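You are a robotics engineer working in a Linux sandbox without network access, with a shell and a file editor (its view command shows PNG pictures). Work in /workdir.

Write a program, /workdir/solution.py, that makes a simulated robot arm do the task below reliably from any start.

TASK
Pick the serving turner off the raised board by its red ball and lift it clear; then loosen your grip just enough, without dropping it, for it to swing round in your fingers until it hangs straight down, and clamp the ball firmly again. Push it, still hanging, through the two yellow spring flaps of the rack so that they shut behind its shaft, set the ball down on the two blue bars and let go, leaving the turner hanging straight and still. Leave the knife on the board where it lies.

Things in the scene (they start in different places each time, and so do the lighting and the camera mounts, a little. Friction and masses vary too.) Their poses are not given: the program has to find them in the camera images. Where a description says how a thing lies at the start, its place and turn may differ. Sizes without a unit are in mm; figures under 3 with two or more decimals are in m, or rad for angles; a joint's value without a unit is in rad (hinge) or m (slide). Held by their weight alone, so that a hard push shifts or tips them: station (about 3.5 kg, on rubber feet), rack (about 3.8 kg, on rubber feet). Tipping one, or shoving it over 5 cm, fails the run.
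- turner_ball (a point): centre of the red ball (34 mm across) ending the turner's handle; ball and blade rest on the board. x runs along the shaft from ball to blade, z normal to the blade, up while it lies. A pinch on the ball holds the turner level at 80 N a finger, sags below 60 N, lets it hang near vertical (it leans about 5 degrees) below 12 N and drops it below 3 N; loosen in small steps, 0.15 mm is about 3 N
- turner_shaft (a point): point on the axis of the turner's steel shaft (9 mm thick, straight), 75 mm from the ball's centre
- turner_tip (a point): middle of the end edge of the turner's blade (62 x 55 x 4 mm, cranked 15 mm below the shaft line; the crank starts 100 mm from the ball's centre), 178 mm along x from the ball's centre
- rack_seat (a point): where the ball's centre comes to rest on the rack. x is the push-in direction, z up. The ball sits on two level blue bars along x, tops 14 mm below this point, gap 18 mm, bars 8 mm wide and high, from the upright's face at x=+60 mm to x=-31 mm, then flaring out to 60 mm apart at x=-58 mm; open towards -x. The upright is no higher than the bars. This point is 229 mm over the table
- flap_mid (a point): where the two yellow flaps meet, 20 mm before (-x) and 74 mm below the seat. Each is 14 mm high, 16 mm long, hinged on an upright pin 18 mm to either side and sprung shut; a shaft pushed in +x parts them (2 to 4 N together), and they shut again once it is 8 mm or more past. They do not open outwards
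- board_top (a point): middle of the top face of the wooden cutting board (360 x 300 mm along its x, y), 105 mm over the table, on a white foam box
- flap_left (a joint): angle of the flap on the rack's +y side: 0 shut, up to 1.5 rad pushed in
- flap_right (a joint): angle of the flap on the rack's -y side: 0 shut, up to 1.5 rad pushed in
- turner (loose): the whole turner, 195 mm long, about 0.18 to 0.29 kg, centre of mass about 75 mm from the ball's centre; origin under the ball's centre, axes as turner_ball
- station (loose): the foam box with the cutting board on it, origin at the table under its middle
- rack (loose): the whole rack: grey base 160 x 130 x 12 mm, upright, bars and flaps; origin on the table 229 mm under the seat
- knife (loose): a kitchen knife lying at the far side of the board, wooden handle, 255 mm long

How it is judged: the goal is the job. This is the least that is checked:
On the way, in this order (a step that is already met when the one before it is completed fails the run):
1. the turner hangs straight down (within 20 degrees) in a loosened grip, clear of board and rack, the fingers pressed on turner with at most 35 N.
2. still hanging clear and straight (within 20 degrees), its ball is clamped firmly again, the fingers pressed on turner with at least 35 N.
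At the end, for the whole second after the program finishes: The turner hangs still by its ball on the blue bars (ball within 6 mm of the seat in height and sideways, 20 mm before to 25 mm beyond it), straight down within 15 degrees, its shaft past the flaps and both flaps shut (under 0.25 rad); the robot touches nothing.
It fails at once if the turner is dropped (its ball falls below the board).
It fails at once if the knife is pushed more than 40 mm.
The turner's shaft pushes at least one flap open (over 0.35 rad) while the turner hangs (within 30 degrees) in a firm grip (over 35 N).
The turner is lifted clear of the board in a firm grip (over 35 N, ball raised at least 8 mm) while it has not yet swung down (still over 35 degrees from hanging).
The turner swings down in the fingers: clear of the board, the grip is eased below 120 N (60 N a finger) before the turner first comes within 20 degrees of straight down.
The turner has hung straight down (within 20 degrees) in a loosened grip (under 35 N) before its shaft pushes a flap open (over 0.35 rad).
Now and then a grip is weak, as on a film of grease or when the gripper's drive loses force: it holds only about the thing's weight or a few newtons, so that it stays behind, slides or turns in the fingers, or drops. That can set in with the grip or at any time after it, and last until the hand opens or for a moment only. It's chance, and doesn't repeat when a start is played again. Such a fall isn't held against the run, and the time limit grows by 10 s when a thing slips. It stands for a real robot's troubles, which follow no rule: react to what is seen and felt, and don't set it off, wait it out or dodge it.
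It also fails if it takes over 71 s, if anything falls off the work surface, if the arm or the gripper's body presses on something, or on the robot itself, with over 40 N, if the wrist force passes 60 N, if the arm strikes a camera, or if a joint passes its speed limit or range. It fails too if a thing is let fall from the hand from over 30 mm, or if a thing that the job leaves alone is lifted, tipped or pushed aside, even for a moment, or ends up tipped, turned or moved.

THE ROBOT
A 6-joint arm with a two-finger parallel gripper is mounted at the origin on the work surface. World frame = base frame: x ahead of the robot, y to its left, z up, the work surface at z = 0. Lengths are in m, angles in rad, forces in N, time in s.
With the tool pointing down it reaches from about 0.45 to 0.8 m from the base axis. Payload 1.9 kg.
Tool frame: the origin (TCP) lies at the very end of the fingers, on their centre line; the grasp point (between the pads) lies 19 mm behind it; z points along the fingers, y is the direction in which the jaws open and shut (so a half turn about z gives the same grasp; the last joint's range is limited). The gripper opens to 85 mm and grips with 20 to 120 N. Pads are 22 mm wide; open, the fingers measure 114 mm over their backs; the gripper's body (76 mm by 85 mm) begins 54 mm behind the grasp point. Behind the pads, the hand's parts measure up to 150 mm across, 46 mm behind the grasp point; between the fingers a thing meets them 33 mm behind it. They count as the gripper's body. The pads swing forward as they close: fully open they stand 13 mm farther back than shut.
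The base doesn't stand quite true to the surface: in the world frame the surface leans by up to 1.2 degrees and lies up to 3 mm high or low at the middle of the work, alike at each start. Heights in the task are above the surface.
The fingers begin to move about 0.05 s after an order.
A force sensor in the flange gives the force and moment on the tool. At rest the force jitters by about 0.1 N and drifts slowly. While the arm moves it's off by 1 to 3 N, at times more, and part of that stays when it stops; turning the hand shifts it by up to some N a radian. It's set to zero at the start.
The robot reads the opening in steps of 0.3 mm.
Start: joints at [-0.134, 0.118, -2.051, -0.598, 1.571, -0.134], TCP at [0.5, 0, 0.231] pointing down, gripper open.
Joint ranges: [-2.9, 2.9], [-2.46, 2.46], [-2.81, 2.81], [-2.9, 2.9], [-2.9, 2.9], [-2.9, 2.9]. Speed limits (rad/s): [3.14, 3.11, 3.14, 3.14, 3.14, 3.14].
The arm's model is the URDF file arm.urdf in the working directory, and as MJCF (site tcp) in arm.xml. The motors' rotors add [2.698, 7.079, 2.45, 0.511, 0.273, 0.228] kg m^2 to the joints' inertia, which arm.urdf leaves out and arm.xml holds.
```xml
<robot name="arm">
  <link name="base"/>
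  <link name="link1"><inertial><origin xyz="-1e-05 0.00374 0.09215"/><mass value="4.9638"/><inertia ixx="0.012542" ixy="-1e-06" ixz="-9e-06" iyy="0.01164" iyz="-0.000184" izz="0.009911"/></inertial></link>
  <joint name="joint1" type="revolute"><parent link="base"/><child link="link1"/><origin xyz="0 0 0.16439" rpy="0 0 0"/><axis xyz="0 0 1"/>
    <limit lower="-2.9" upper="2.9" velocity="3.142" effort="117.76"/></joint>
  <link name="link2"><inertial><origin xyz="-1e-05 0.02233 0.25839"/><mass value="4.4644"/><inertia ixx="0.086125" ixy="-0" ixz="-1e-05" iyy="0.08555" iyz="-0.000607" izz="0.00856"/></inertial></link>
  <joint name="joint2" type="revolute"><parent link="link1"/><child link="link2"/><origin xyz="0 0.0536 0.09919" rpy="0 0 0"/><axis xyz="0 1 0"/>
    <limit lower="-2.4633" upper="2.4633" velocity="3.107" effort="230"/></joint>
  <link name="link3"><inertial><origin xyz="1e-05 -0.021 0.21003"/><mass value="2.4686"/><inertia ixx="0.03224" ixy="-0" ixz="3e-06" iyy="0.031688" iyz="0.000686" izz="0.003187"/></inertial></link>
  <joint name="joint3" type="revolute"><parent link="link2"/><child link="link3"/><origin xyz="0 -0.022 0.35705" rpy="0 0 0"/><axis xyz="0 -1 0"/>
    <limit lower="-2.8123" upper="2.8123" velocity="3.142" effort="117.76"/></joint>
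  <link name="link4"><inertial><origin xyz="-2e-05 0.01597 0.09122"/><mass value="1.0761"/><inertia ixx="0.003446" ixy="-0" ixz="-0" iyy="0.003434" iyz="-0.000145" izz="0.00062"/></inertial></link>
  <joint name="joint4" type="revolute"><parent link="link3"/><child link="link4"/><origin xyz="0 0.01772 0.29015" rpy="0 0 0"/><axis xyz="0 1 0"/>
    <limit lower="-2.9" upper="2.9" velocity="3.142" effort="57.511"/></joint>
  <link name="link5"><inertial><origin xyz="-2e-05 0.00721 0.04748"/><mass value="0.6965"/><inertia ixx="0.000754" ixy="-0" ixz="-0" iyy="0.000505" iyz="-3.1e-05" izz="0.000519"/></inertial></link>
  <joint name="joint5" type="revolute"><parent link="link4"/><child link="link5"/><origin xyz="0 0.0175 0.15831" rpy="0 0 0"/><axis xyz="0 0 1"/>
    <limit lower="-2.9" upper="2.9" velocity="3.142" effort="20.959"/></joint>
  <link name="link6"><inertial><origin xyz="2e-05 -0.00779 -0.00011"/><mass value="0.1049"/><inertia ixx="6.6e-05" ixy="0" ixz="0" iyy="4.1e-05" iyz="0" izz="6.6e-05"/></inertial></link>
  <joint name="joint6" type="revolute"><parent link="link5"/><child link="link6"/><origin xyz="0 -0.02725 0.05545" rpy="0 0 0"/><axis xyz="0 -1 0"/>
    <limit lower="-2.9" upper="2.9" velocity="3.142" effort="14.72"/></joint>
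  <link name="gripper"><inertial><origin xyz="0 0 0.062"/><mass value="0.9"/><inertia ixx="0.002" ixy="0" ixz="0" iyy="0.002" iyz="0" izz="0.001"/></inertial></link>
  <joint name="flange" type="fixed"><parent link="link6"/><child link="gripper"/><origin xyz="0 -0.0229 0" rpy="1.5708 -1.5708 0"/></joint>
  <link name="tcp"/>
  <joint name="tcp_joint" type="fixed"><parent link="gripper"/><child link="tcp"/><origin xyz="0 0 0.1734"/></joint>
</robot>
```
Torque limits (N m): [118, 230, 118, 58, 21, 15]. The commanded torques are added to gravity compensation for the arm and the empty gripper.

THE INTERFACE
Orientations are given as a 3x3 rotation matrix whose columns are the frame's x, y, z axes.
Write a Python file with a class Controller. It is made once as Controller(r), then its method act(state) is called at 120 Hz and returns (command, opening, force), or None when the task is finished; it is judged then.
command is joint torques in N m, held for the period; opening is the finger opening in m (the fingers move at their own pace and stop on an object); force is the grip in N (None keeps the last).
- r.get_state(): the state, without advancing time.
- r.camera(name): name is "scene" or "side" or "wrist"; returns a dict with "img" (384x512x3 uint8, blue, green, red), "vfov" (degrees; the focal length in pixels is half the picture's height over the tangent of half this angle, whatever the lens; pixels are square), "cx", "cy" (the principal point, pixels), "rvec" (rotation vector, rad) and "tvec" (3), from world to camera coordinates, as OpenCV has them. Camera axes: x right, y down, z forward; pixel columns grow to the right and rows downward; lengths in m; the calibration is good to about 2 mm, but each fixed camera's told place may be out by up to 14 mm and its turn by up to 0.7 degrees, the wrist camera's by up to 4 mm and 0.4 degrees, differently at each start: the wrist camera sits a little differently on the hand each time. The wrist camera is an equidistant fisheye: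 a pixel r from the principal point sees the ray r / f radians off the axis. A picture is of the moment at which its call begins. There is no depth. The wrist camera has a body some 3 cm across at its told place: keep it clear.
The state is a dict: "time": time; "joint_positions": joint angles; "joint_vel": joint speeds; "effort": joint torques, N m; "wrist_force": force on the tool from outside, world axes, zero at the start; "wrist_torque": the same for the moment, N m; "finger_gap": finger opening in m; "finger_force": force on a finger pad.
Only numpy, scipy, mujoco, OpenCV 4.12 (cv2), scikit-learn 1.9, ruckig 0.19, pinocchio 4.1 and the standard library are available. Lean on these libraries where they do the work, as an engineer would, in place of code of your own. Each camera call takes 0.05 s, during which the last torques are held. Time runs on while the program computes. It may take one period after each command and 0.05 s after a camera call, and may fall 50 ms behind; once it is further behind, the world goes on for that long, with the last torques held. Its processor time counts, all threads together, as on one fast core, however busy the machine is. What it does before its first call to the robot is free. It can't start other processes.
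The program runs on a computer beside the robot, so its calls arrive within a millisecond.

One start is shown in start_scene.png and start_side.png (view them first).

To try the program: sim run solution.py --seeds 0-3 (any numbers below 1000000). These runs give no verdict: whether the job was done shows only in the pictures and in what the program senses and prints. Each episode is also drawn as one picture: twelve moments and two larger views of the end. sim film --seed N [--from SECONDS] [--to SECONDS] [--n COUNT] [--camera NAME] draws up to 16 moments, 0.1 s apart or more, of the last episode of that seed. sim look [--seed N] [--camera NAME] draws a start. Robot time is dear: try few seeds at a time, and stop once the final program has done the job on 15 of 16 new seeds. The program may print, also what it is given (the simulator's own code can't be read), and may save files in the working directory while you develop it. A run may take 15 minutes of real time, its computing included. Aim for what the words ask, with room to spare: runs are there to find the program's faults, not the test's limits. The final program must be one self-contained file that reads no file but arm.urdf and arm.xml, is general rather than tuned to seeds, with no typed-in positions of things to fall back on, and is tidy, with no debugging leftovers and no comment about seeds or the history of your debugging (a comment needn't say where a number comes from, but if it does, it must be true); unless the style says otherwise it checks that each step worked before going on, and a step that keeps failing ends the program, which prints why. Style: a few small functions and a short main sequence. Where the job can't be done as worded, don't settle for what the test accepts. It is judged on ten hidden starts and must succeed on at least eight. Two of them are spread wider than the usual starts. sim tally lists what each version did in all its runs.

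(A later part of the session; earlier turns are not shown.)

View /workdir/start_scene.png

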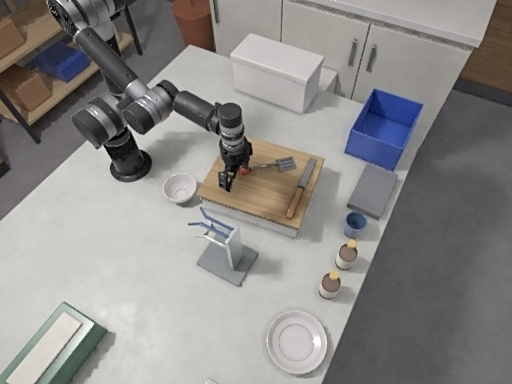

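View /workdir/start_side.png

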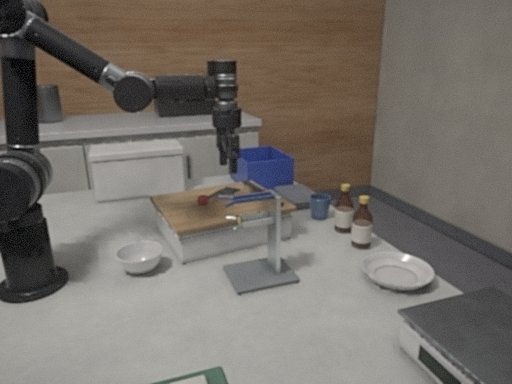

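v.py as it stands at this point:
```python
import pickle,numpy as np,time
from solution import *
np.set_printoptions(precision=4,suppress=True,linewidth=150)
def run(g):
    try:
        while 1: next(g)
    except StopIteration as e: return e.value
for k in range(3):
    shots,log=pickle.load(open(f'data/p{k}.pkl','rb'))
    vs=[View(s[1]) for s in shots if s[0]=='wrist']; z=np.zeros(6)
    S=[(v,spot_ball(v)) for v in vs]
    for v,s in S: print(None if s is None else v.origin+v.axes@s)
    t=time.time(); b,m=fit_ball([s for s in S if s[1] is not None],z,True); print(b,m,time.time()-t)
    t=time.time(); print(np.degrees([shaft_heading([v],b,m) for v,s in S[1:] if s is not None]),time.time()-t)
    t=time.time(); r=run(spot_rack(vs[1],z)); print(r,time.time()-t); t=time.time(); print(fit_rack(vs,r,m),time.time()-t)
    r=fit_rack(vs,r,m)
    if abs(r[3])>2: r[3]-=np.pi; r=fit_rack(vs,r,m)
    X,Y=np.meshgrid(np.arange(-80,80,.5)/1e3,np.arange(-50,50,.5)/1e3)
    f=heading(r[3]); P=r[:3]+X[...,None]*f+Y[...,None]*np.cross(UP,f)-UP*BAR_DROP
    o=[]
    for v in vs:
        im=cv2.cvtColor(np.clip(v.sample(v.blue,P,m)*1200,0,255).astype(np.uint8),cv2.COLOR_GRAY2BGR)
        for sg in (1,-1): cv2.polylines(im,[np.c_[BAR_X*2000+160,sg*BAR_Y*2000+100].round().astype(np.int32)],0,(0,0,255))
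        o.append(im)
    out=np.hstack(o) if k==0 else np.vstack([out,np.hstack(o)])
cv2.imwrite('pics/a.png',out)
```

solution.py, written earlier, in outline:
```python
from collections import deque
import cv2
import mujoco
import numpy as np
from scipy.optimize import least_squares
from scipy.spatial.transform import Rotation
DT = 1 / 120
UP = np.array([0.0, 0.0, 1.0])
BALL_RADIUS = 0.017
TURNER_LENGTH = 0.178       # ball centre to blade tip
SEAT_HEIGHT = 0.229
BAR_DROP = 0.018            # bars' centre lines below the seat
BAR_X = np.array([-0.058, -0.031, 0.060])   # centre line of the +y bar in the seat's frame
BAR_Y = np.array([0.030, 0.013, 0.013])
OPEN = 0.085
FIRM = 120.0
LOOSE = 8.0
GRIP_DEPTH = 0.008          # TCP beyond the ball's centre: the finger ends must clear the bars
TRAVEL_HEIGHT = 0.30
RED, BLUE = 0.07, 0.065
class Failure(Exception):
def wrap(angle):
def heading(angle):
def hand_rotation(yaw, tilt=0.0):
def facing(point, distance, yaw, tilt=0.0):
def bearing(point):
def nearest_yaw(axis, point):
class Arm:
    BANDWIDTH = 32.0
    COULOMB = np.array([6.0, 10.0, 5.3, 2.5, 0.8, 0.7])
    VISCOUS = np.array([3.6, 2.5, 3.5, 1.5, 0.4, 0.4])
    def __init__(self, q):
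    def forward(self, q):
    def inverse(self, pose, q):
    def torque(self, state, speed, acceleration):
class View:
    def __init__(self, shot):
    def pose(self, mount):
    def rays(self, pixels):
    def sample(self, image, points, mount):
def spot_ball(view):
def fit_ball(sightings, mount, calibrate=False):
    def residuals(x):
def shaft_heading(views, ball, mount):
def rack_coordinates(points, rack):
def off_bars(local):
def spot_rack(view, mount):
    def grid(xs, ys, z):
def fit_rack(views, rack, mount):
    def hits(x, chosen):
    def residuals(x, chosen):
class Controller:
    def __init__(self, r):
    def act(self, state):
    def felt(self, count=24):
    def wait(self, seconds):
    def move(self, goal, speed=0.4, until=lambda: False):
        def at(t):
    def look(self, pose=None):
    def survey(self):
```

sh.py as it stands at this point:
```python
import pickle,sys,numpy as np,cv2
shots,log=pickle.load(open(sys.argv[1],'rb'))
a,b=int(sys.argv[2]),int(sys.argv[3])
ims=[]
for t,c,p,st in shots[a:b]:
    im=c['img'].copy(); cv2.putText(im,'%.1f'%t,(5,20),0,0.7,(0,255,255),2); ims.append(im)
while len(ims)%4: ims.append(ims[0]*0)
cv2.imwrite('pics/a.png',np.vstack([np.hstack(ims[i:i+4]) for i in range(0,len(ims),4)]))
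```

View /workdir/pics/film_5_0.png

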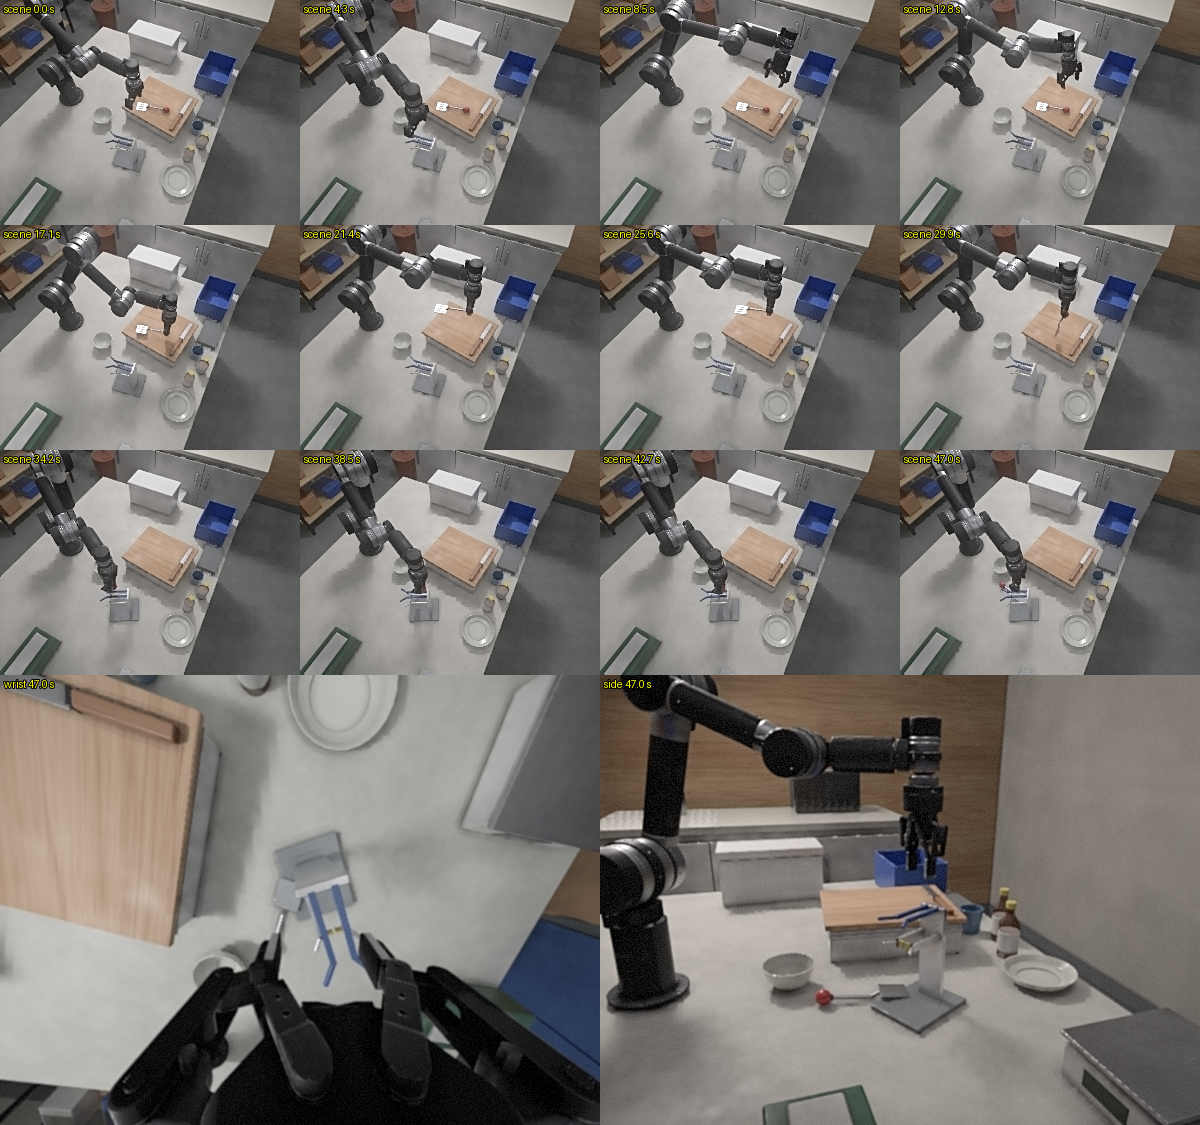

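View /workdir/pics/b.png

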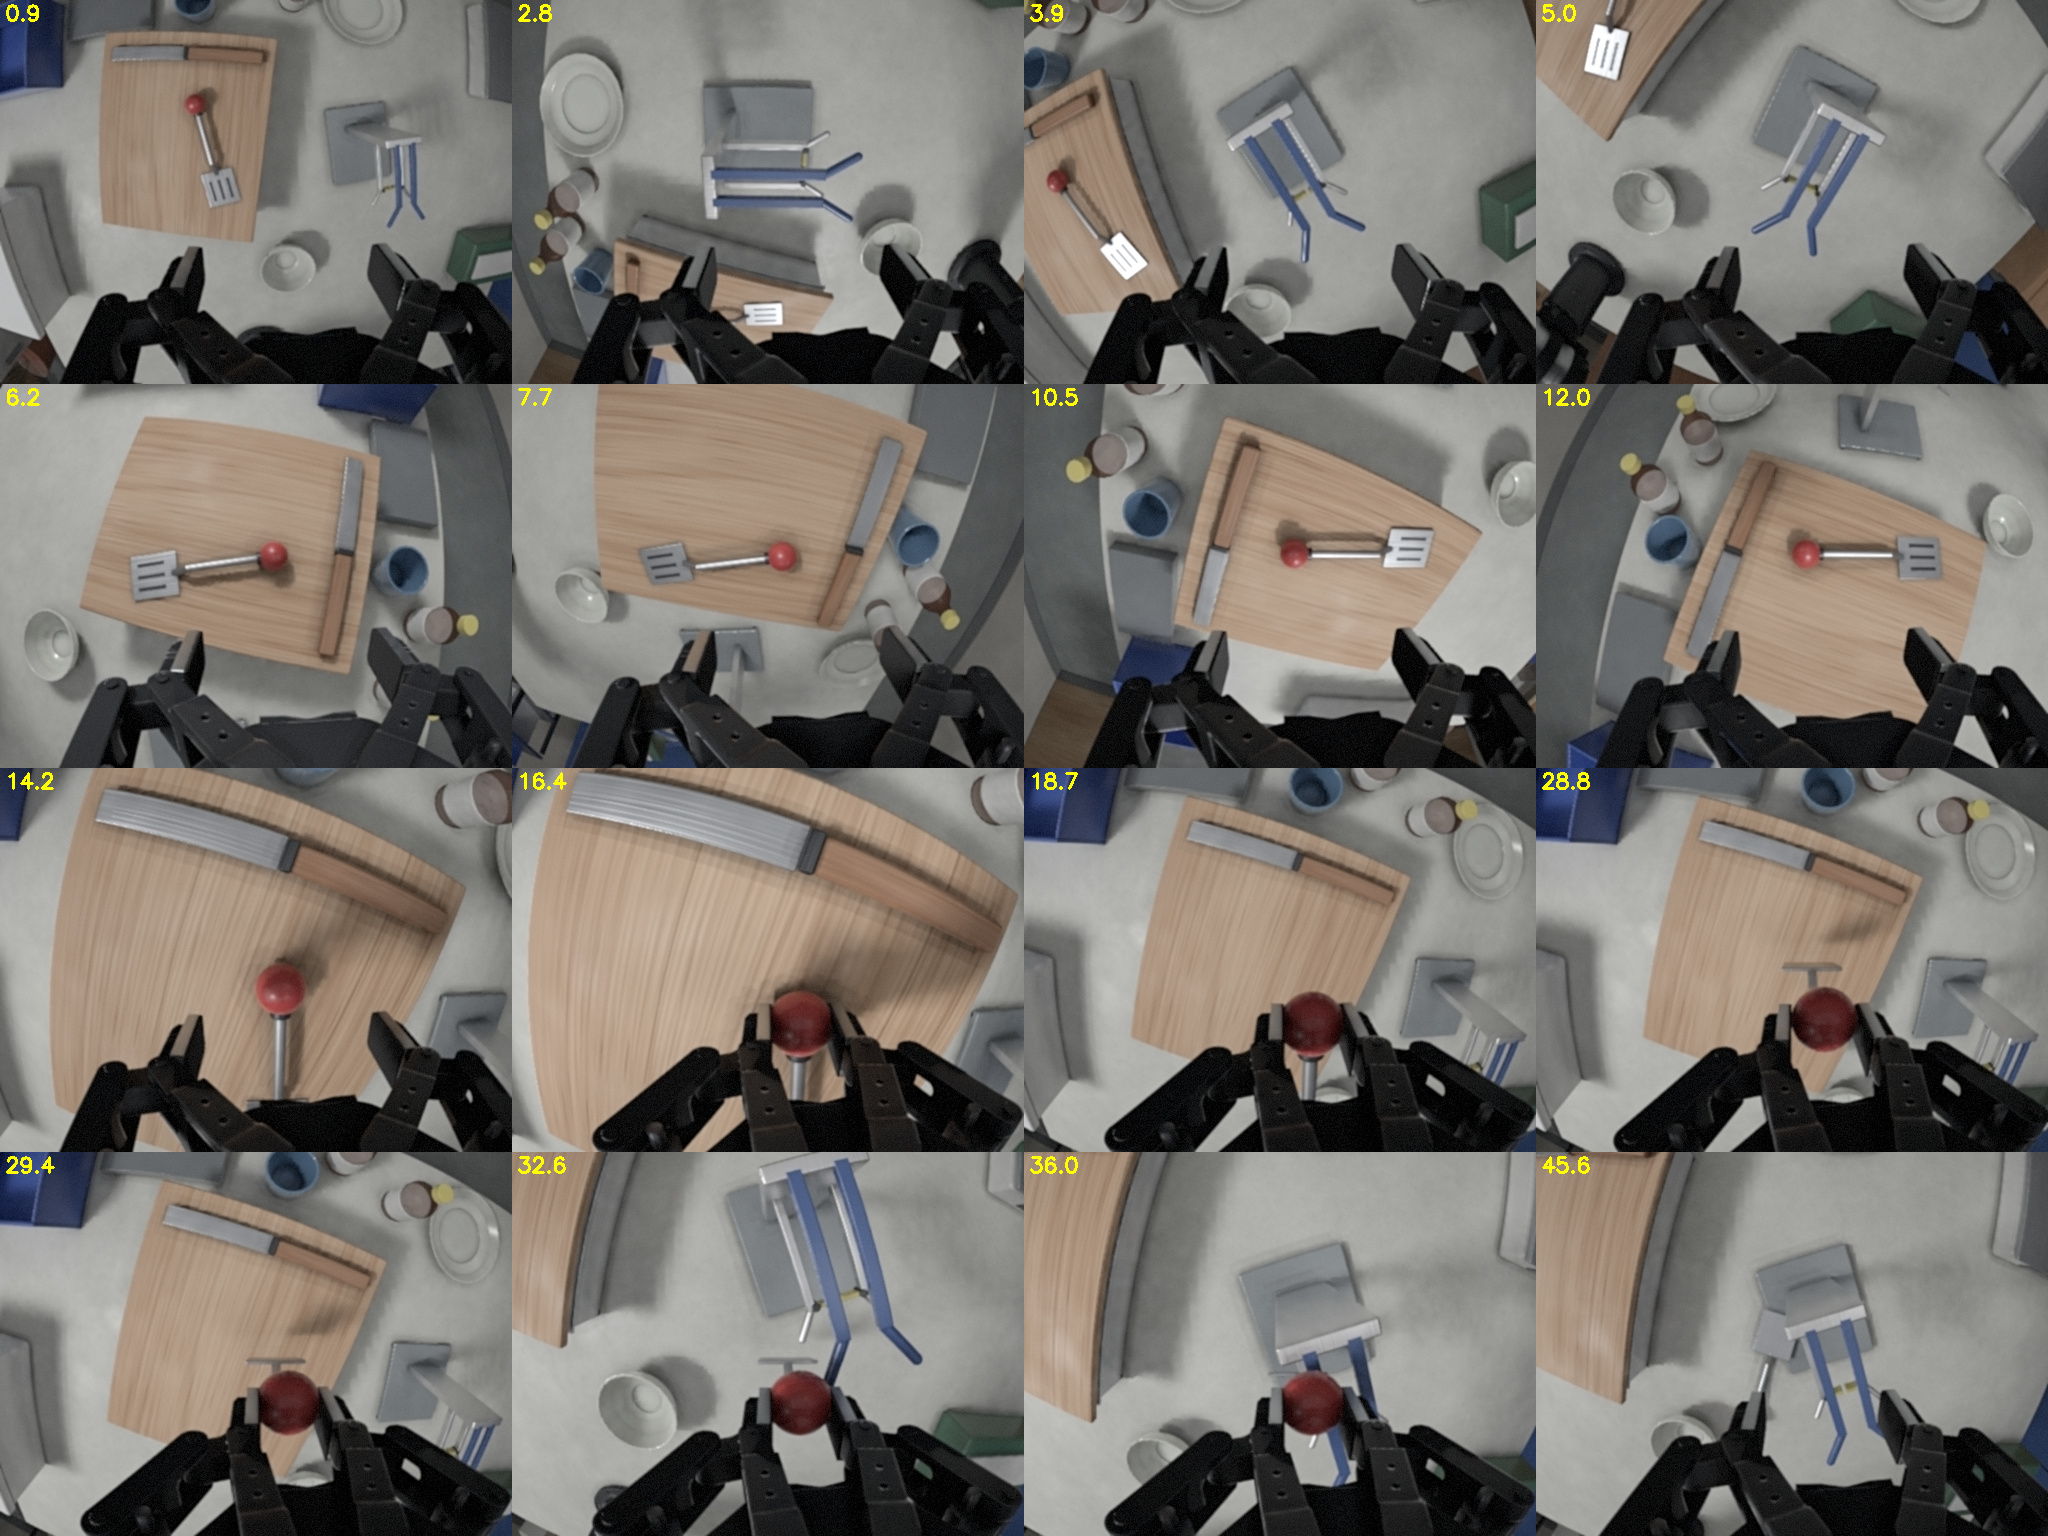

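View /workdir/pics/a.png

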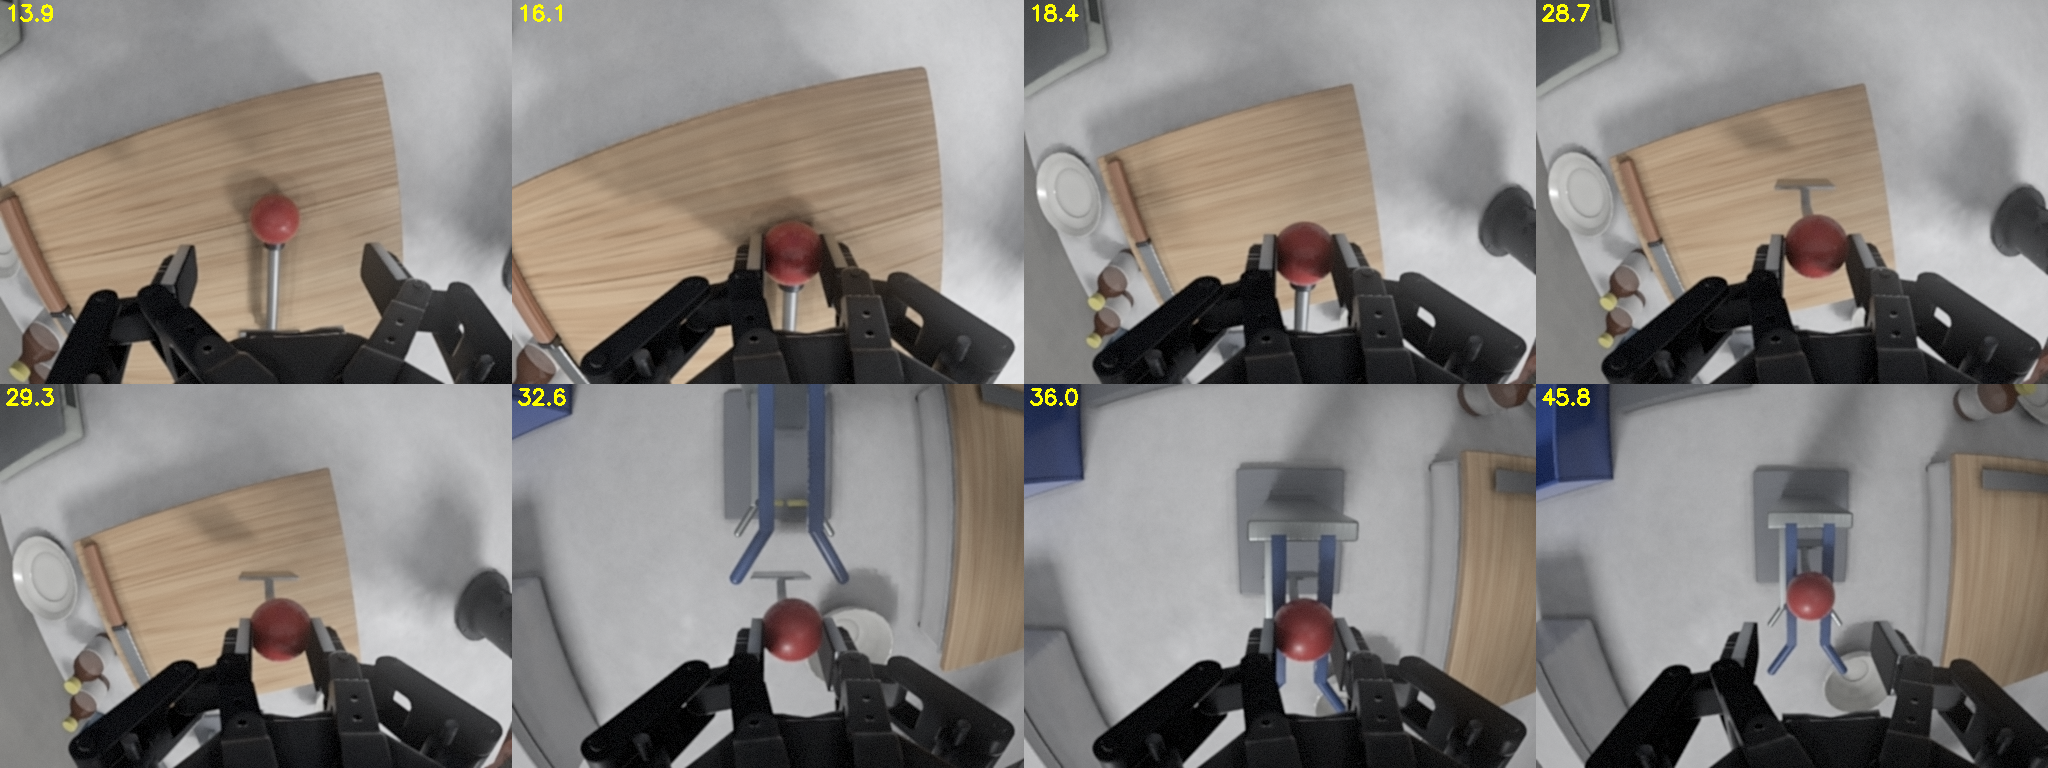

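```bash
cd /workdir; cat > pl.py <<'EOF'
import pickle,sys,numpy as np,cv2
shots,L=pickle.load(open(sys.argv[1],'rb'))
a,b=float(sys.argv[2]),float(sys.argv[3]); L=L[(L[:,0]>=a)&(L[:,0]<=b)]
from solution import *
arm=Arm(L[0,16:22]); err=np.array([arm.forward(l[16:22])[0]-l[1:4] for l in L])*1000
c,s=np.cos(L[:,4]),np.sin(L[:,4]); rot=lambda i:np.c_[c*L[:,i]+s*L[:,i+1],-s*L[:,i]+c*L[:,i+1],L[:,i+2]]
P=[('pos',(L[:,1:4]-L[0,1:4])*1000),('F hand',rot(6)),('T hand',rot(9)),('ff',L[:,12:13]),('gap,open',np.c_[L[:,13],np.maximum(L[:,14],L[:,13]-.008)]*1000),('err',err)]
W,H=1500,190; im=np.full((H*len(P)+20,W,3),255,np.uint8)
for k,(n,Y) in enumerate(P):
    lo,hi=Y.min(),Y.max()+1e-6
    for v in np.linspace(lo,hi,5):
        y=int(k*H+H-10-(v-lo)/(hi-lo)*(H-25)); cv2.line(im,(60,y),(W,y),(225,)*3); cv2.putText(im,'%.3g'%v,(0,y+4),0,.4,(0,0,0))
    for j in range(Y.shape[1]):
        cv2.polylines(im,[np.c_[60+(L[:,0]-a)/(b-a)*(W-60),k*H+H-10-(Y[:,j]-lo)/(hi-lo)*(H-25)].astype(np.int32)],0,[(0,0,220),(0,150,0),(220,0,0)][j])
    cv2.putText(im,n,(70,k*H+14),0,.5,(0,0,0))
for t in np.arange(np.ceil(a),b): cv2.putText(im,'%d'%t,(int(60+(t-a)/(b-a)*(W-60)),H*len(P)+14),0,.4,(0,0,0))
cv2.imwrite(sys.argv[4] if len(sys.argv)>4 else 'pics/a.png',im)
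print('cpu max',np.sort(L[:,-1])[-6:],np.median(L[:,-1]))
EOF
python3 pl.py data/r14799768.pkl 14 30; python3 pl.py data/r14799768.pkl 31 46 pics/b.png;python3 pl.py data/r14799768.pkl 0 15 pics/c.png
```

View /workdir/pics/a.png

View /workdir/pics/b.png

```text
cpu max [0.0012448  0.00128581 0.00556685 0.00654599 0.00728216 0.00976677] 0.0
cpu max [0.0013959  0.00338322 0.00662711 0.00707339 0.00731825 0.01139898] 0.0
cpu max [0.01079566 0.012992   0.01400778 0.02176363 0.02382889 0.0514528 ] 0.0
```

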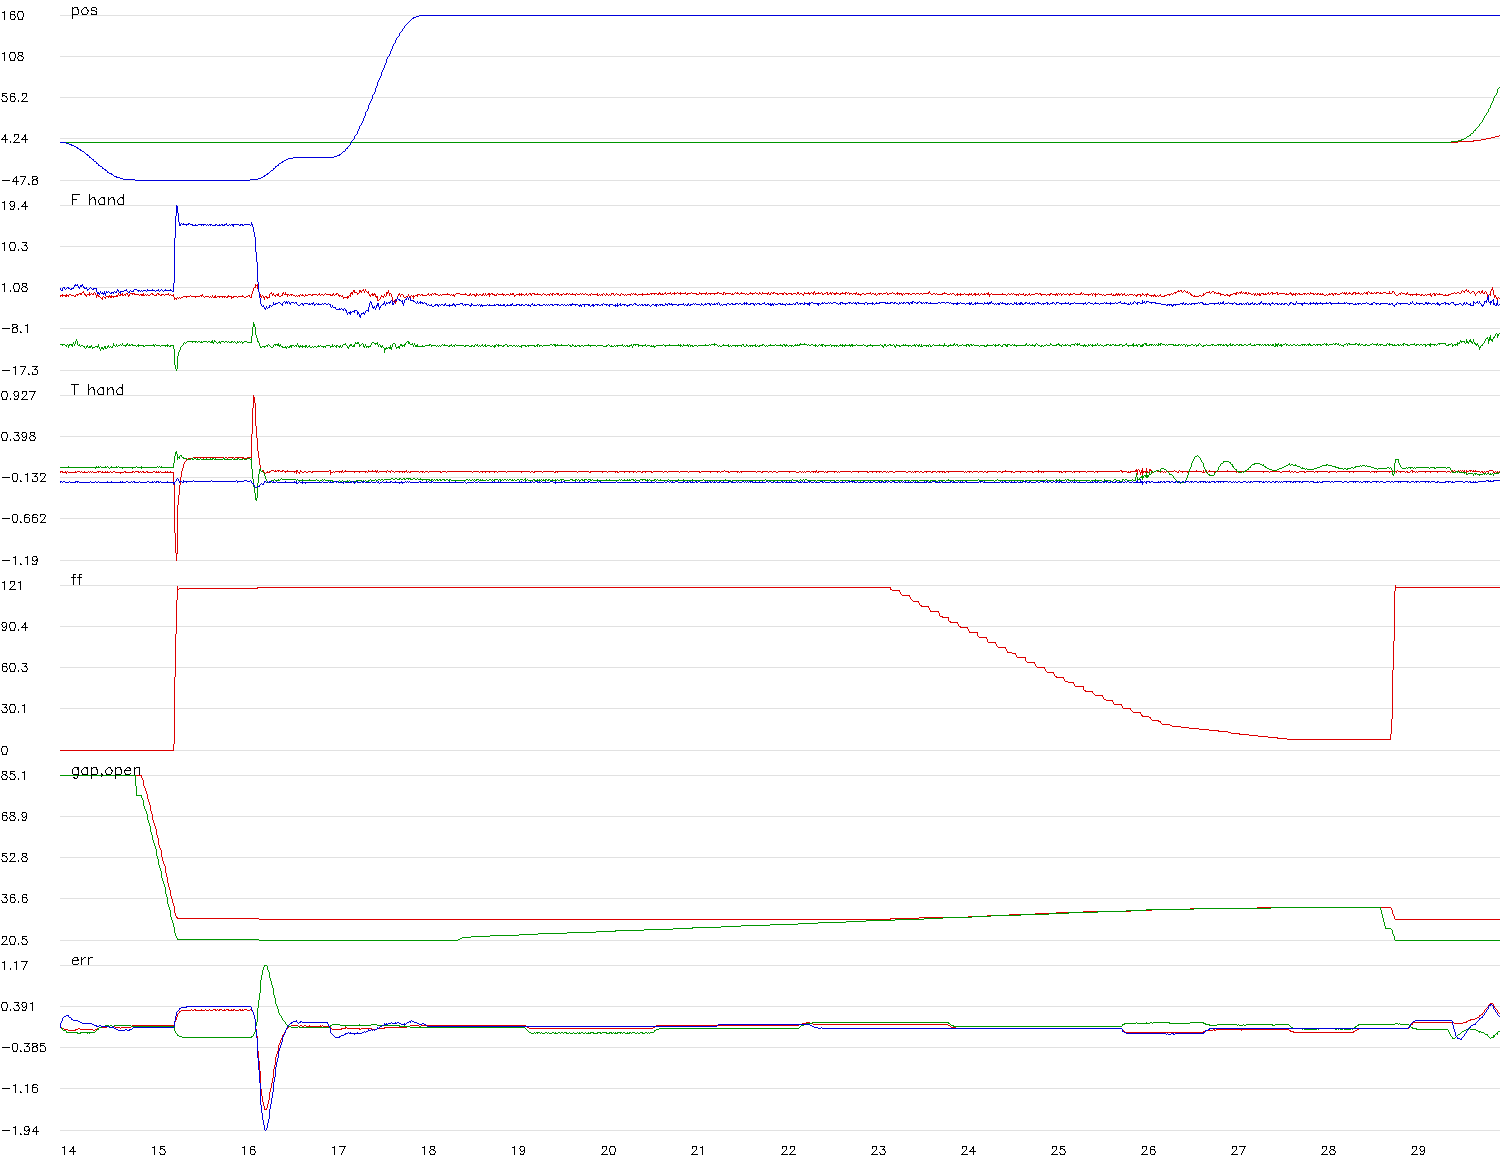

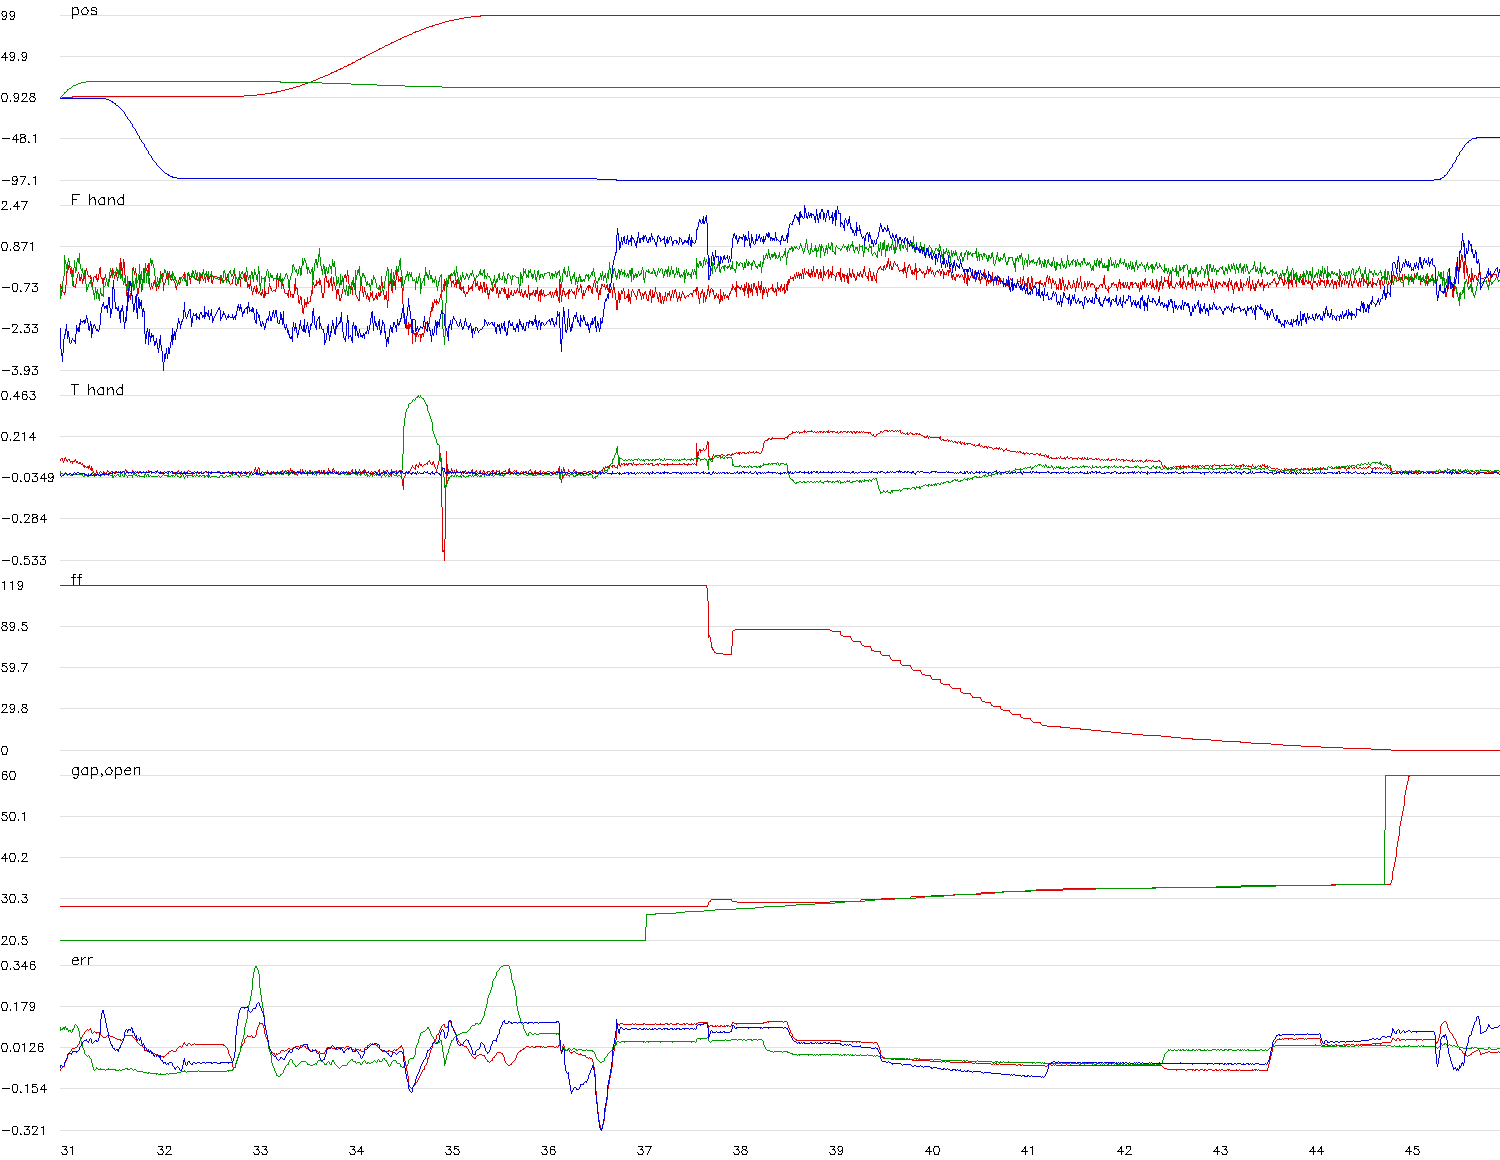

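```bash
cd /workdir; cat > v.py <<'EOF'
import pickle,numpy as np,itertools
from solution import *
np.set_printoptions(precision=4,suppress=True,linewidth=150)
for n in ('r14796397','r14799768'):
    shots,L=pickle.load(open(f'data/{n}.pkl','rb'))
    V=[View(s[1]) for s in shots]; S=[(v,spot_ball(v)) for v in V]
    for idx in ([0,4,5,6,7,8],[0,4,5,7,8],[0,4,6,8],[0,5,7,8],[0,5,6,8],[0,4,7,8]):
        b,m=fit_ball([S[i] for i in idx],None,True); print(idx,b,m,fit_rack(V[1:4],np.r_[0.5263,-0.2034,0.228,0.18] if n[-1]=='7' else np.r_[.5626,.1693,.2297,-.07],m))
    b,m=fit_ball([S[i] for i in [0,4,5,6,7,8]],None,True)
    for i in [0,4,5,6,7,8]:
        o,a=V[i].pose(m); l=(b-o)@a; s=S[i][1]; print(i,(l/np.linalg.norm(l)-s/np.linalg.norm(s))*297,np.linalg.norm(s)/np.linalg.norm(l))
    r=np.r_[0.5263,-0.2034,0.228,0.18] if n[-1]=='7' else np.r_[.5626,.1693,.2297,-.07]
    for idx in ([1,2,3],[1,3],[0,1,3],[1,2],[2,3]): print(idx,fit_rack([V[i] for i in idx],r,m))
    if n[-1]=='7':
        # bowl rim centre in two views
        A=np.zeros((3,3));B=np.zeros(3)
        for i,px in ((0,(288,266)),(3,(1643-1536,200)),(4,(51,644-384)),(7,(2008-1536,527-384)),(5,(582-512,594-384))):
            o,a=V[i].pose(m); d=a@V[i].rays(np.array(px,float)); P=np.eye(3)-np.outer(d,d); A+=P;B+=P@o
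        print('bowl',np.linalg.solve(A,B))
    for i in range(9,15):
        if S[i][1] is None: print(None); continue
        o,a=V[i].pose(m); p=shots[i][2]; R=hand_rotation(*p[3:]); d=R.T@a@S[i][1]; c=R.T@(o-p[:3]); print('inhand',(c+d*(-c[0]/d[0]))*1000)
EOF
python3 v.py; python3 pl.py data/r14796397.pkl 24 30
```

View /workdir/pics/a.png

```text
[0, 4, 5, 6, 7, 8] [0.6356 0.1113 0.1218] [-0.0013 -0.0035  0.0006 -0.      0.0064  0.0053] [ 0.5263 -0.2034  0.2279  0.1857]
[0, 4, 5, 7, 8] [0.6355 0.1114 0.1219] [-0.0013 -0.0032  0.0009  0.001   0.0063  0.0046] [ 0.5263 -0.2033  0.228   0.1864]
[0, 4, 6, 8] [0.6358 0.1107 0.1238] [ 0.0001 -0.0022  0.0006  0.0027  0.0034  0.0059] [ 0.5263 -0.2037  0.2298  0.1839]
[0, 5, 7, 8] [0.6356 0.1112 0.1214] [-0.0009 -0.0033  0.0016  0.0011  0.0054  0.0052] [ 0.5263 -0.2033  0.2277  0.1856]
[0, 5, 6, 8] [0.6357 0.1113 0.1204] [-0.0013 -0.0038  0.0018  0.0011  0.0068  0.0039] [ 0.5264 -0.2034  0.2265  0.187 ]
[0, 4, 7, 8] [0.6356 0.1113 0.1227] [-0.0013 -0.0026  0.0006  0.0029  0.0067  0.0028] [ 0.5263 -0.2033  0.2282  0.1881]
0 [-0.0447 -0.169  -0.0609] 1.0065118246098916
4 [0.0384 0.1395 0.0064] 1.0182815492476898
5 [-0.045   0.1549  0.0112] 1.0179767253483605
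6 [ 0.2897  0.0624 -0.0085] 1.0242762323576677
7 [ 0.0069 -0.0445 -0.0034] 1.003871460765142
8 [-0.1574 -0.1338  0.0272] 0.9858854021581931
[1, 2, 3] [ 0.5263 -0.2034  0.2279  0.1857]
[1, 3] [ 0.5265 -0.2034  0.228   0.1864]
[0, 1, 3] [ 0.5265 -0.2034  0.228   0.1862]
[1, 2] [ 0.5259 -0.2034  0.2279  0.1904]
[2, 3] [ 0.5263 -0.2033  0.2282  0.1823]
bowl [ 0.2916 -0.0506  0.0377]
None
None
None
inhand [ 0.      0.6763 -0.9707]
None
inhand [0.     1.     0.5377]
[0, 4, 5, 6, 7, 8] [ 0.4316 -0.238   0.1207] [ 0.0043 -0.0024 -0.0006  0.0016  0.0005  0.0019] [ 0.5626  0.1693  0.2297 -0.0731]
[0, 4, 5, 7, 8] [ 0.4314 -0.2379  0.1205] [ 0.0046 -0.0027 -0.001   0.0002 -0.0008  0.0007] [ 0.5626  0.1693  0.2296 -0.072 ]
[0, 4, 6, 8] [ 0.4315 -0.2383  0.1215] [ 0.004  -0.0025 -0.0007  0.0012  0.002   0.0027] [ 0.5627  0.1692  0.2296 -0.0736]
[0, 5, 7, 8] [ 0.4315 -0.2378  0.1209] [ 0.0045 -0.0023 -0.0013  0.0011 -0.0006  0.0008] [ 0.5626  0.1694  0.2302 -0.0721]
[0, 5, 6, 8] [ 0.4318 -0.2379  0.1227] [ 0.0037 -0.0015 -0.0003  0.0011  0.0029  0.0002] [ 0.5626  0.1694  0.2319 -0.0708]
[0, 4, 7, 8] [ 0.4314 -0.2379  0.1204] [ 0.0046 -0.0028 -0.0007  0.0001 -0.0007  0.0006] [ 0.5626  0.1693  0.2296 -0.0718]
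0 [-0.0655  0.0245  0.0292] 1.0283008377820901
4 [ 0.1109 -0.0924 -0.0149] 1.0543707790400831
5 [-0.0559  0.0892  0.0085] 1.0532021336361843
6 [ 0.3401 -0.1106 -0.0167] 1.0211515942332896
7 [-0.3237  0.0783  0.0166] 1.0464832312824177
8 [ 0.0066 -0.0017 -0.0002] 1.0244599140671184
[1, 2, 3] [ 0.5626  0.1693  0.2297 -0.0731]
[1, 3] [ 0.5627  0.1694  0.2298 -0.0737]
[0, 1, 3] [ 0.5625  0.1694  0.2298 -0.0723]
[1, 2] [ 0.5629  0.1692  0.23   -0.0699]
[2, 3] [ 0.5623  0.169   0.2289 -0.0755]
None
None
inhand [0.     1.365  1.7325]
inhand [0.     1.0396 2.2828]
inhand [0.     1.5875 1.5569]
inhand [0.     1.4233 2.0895]
cpu max [0.00081637 0.00081789 0.00103622 0.00116851 0.00523423 0.01033027] 0.0
```

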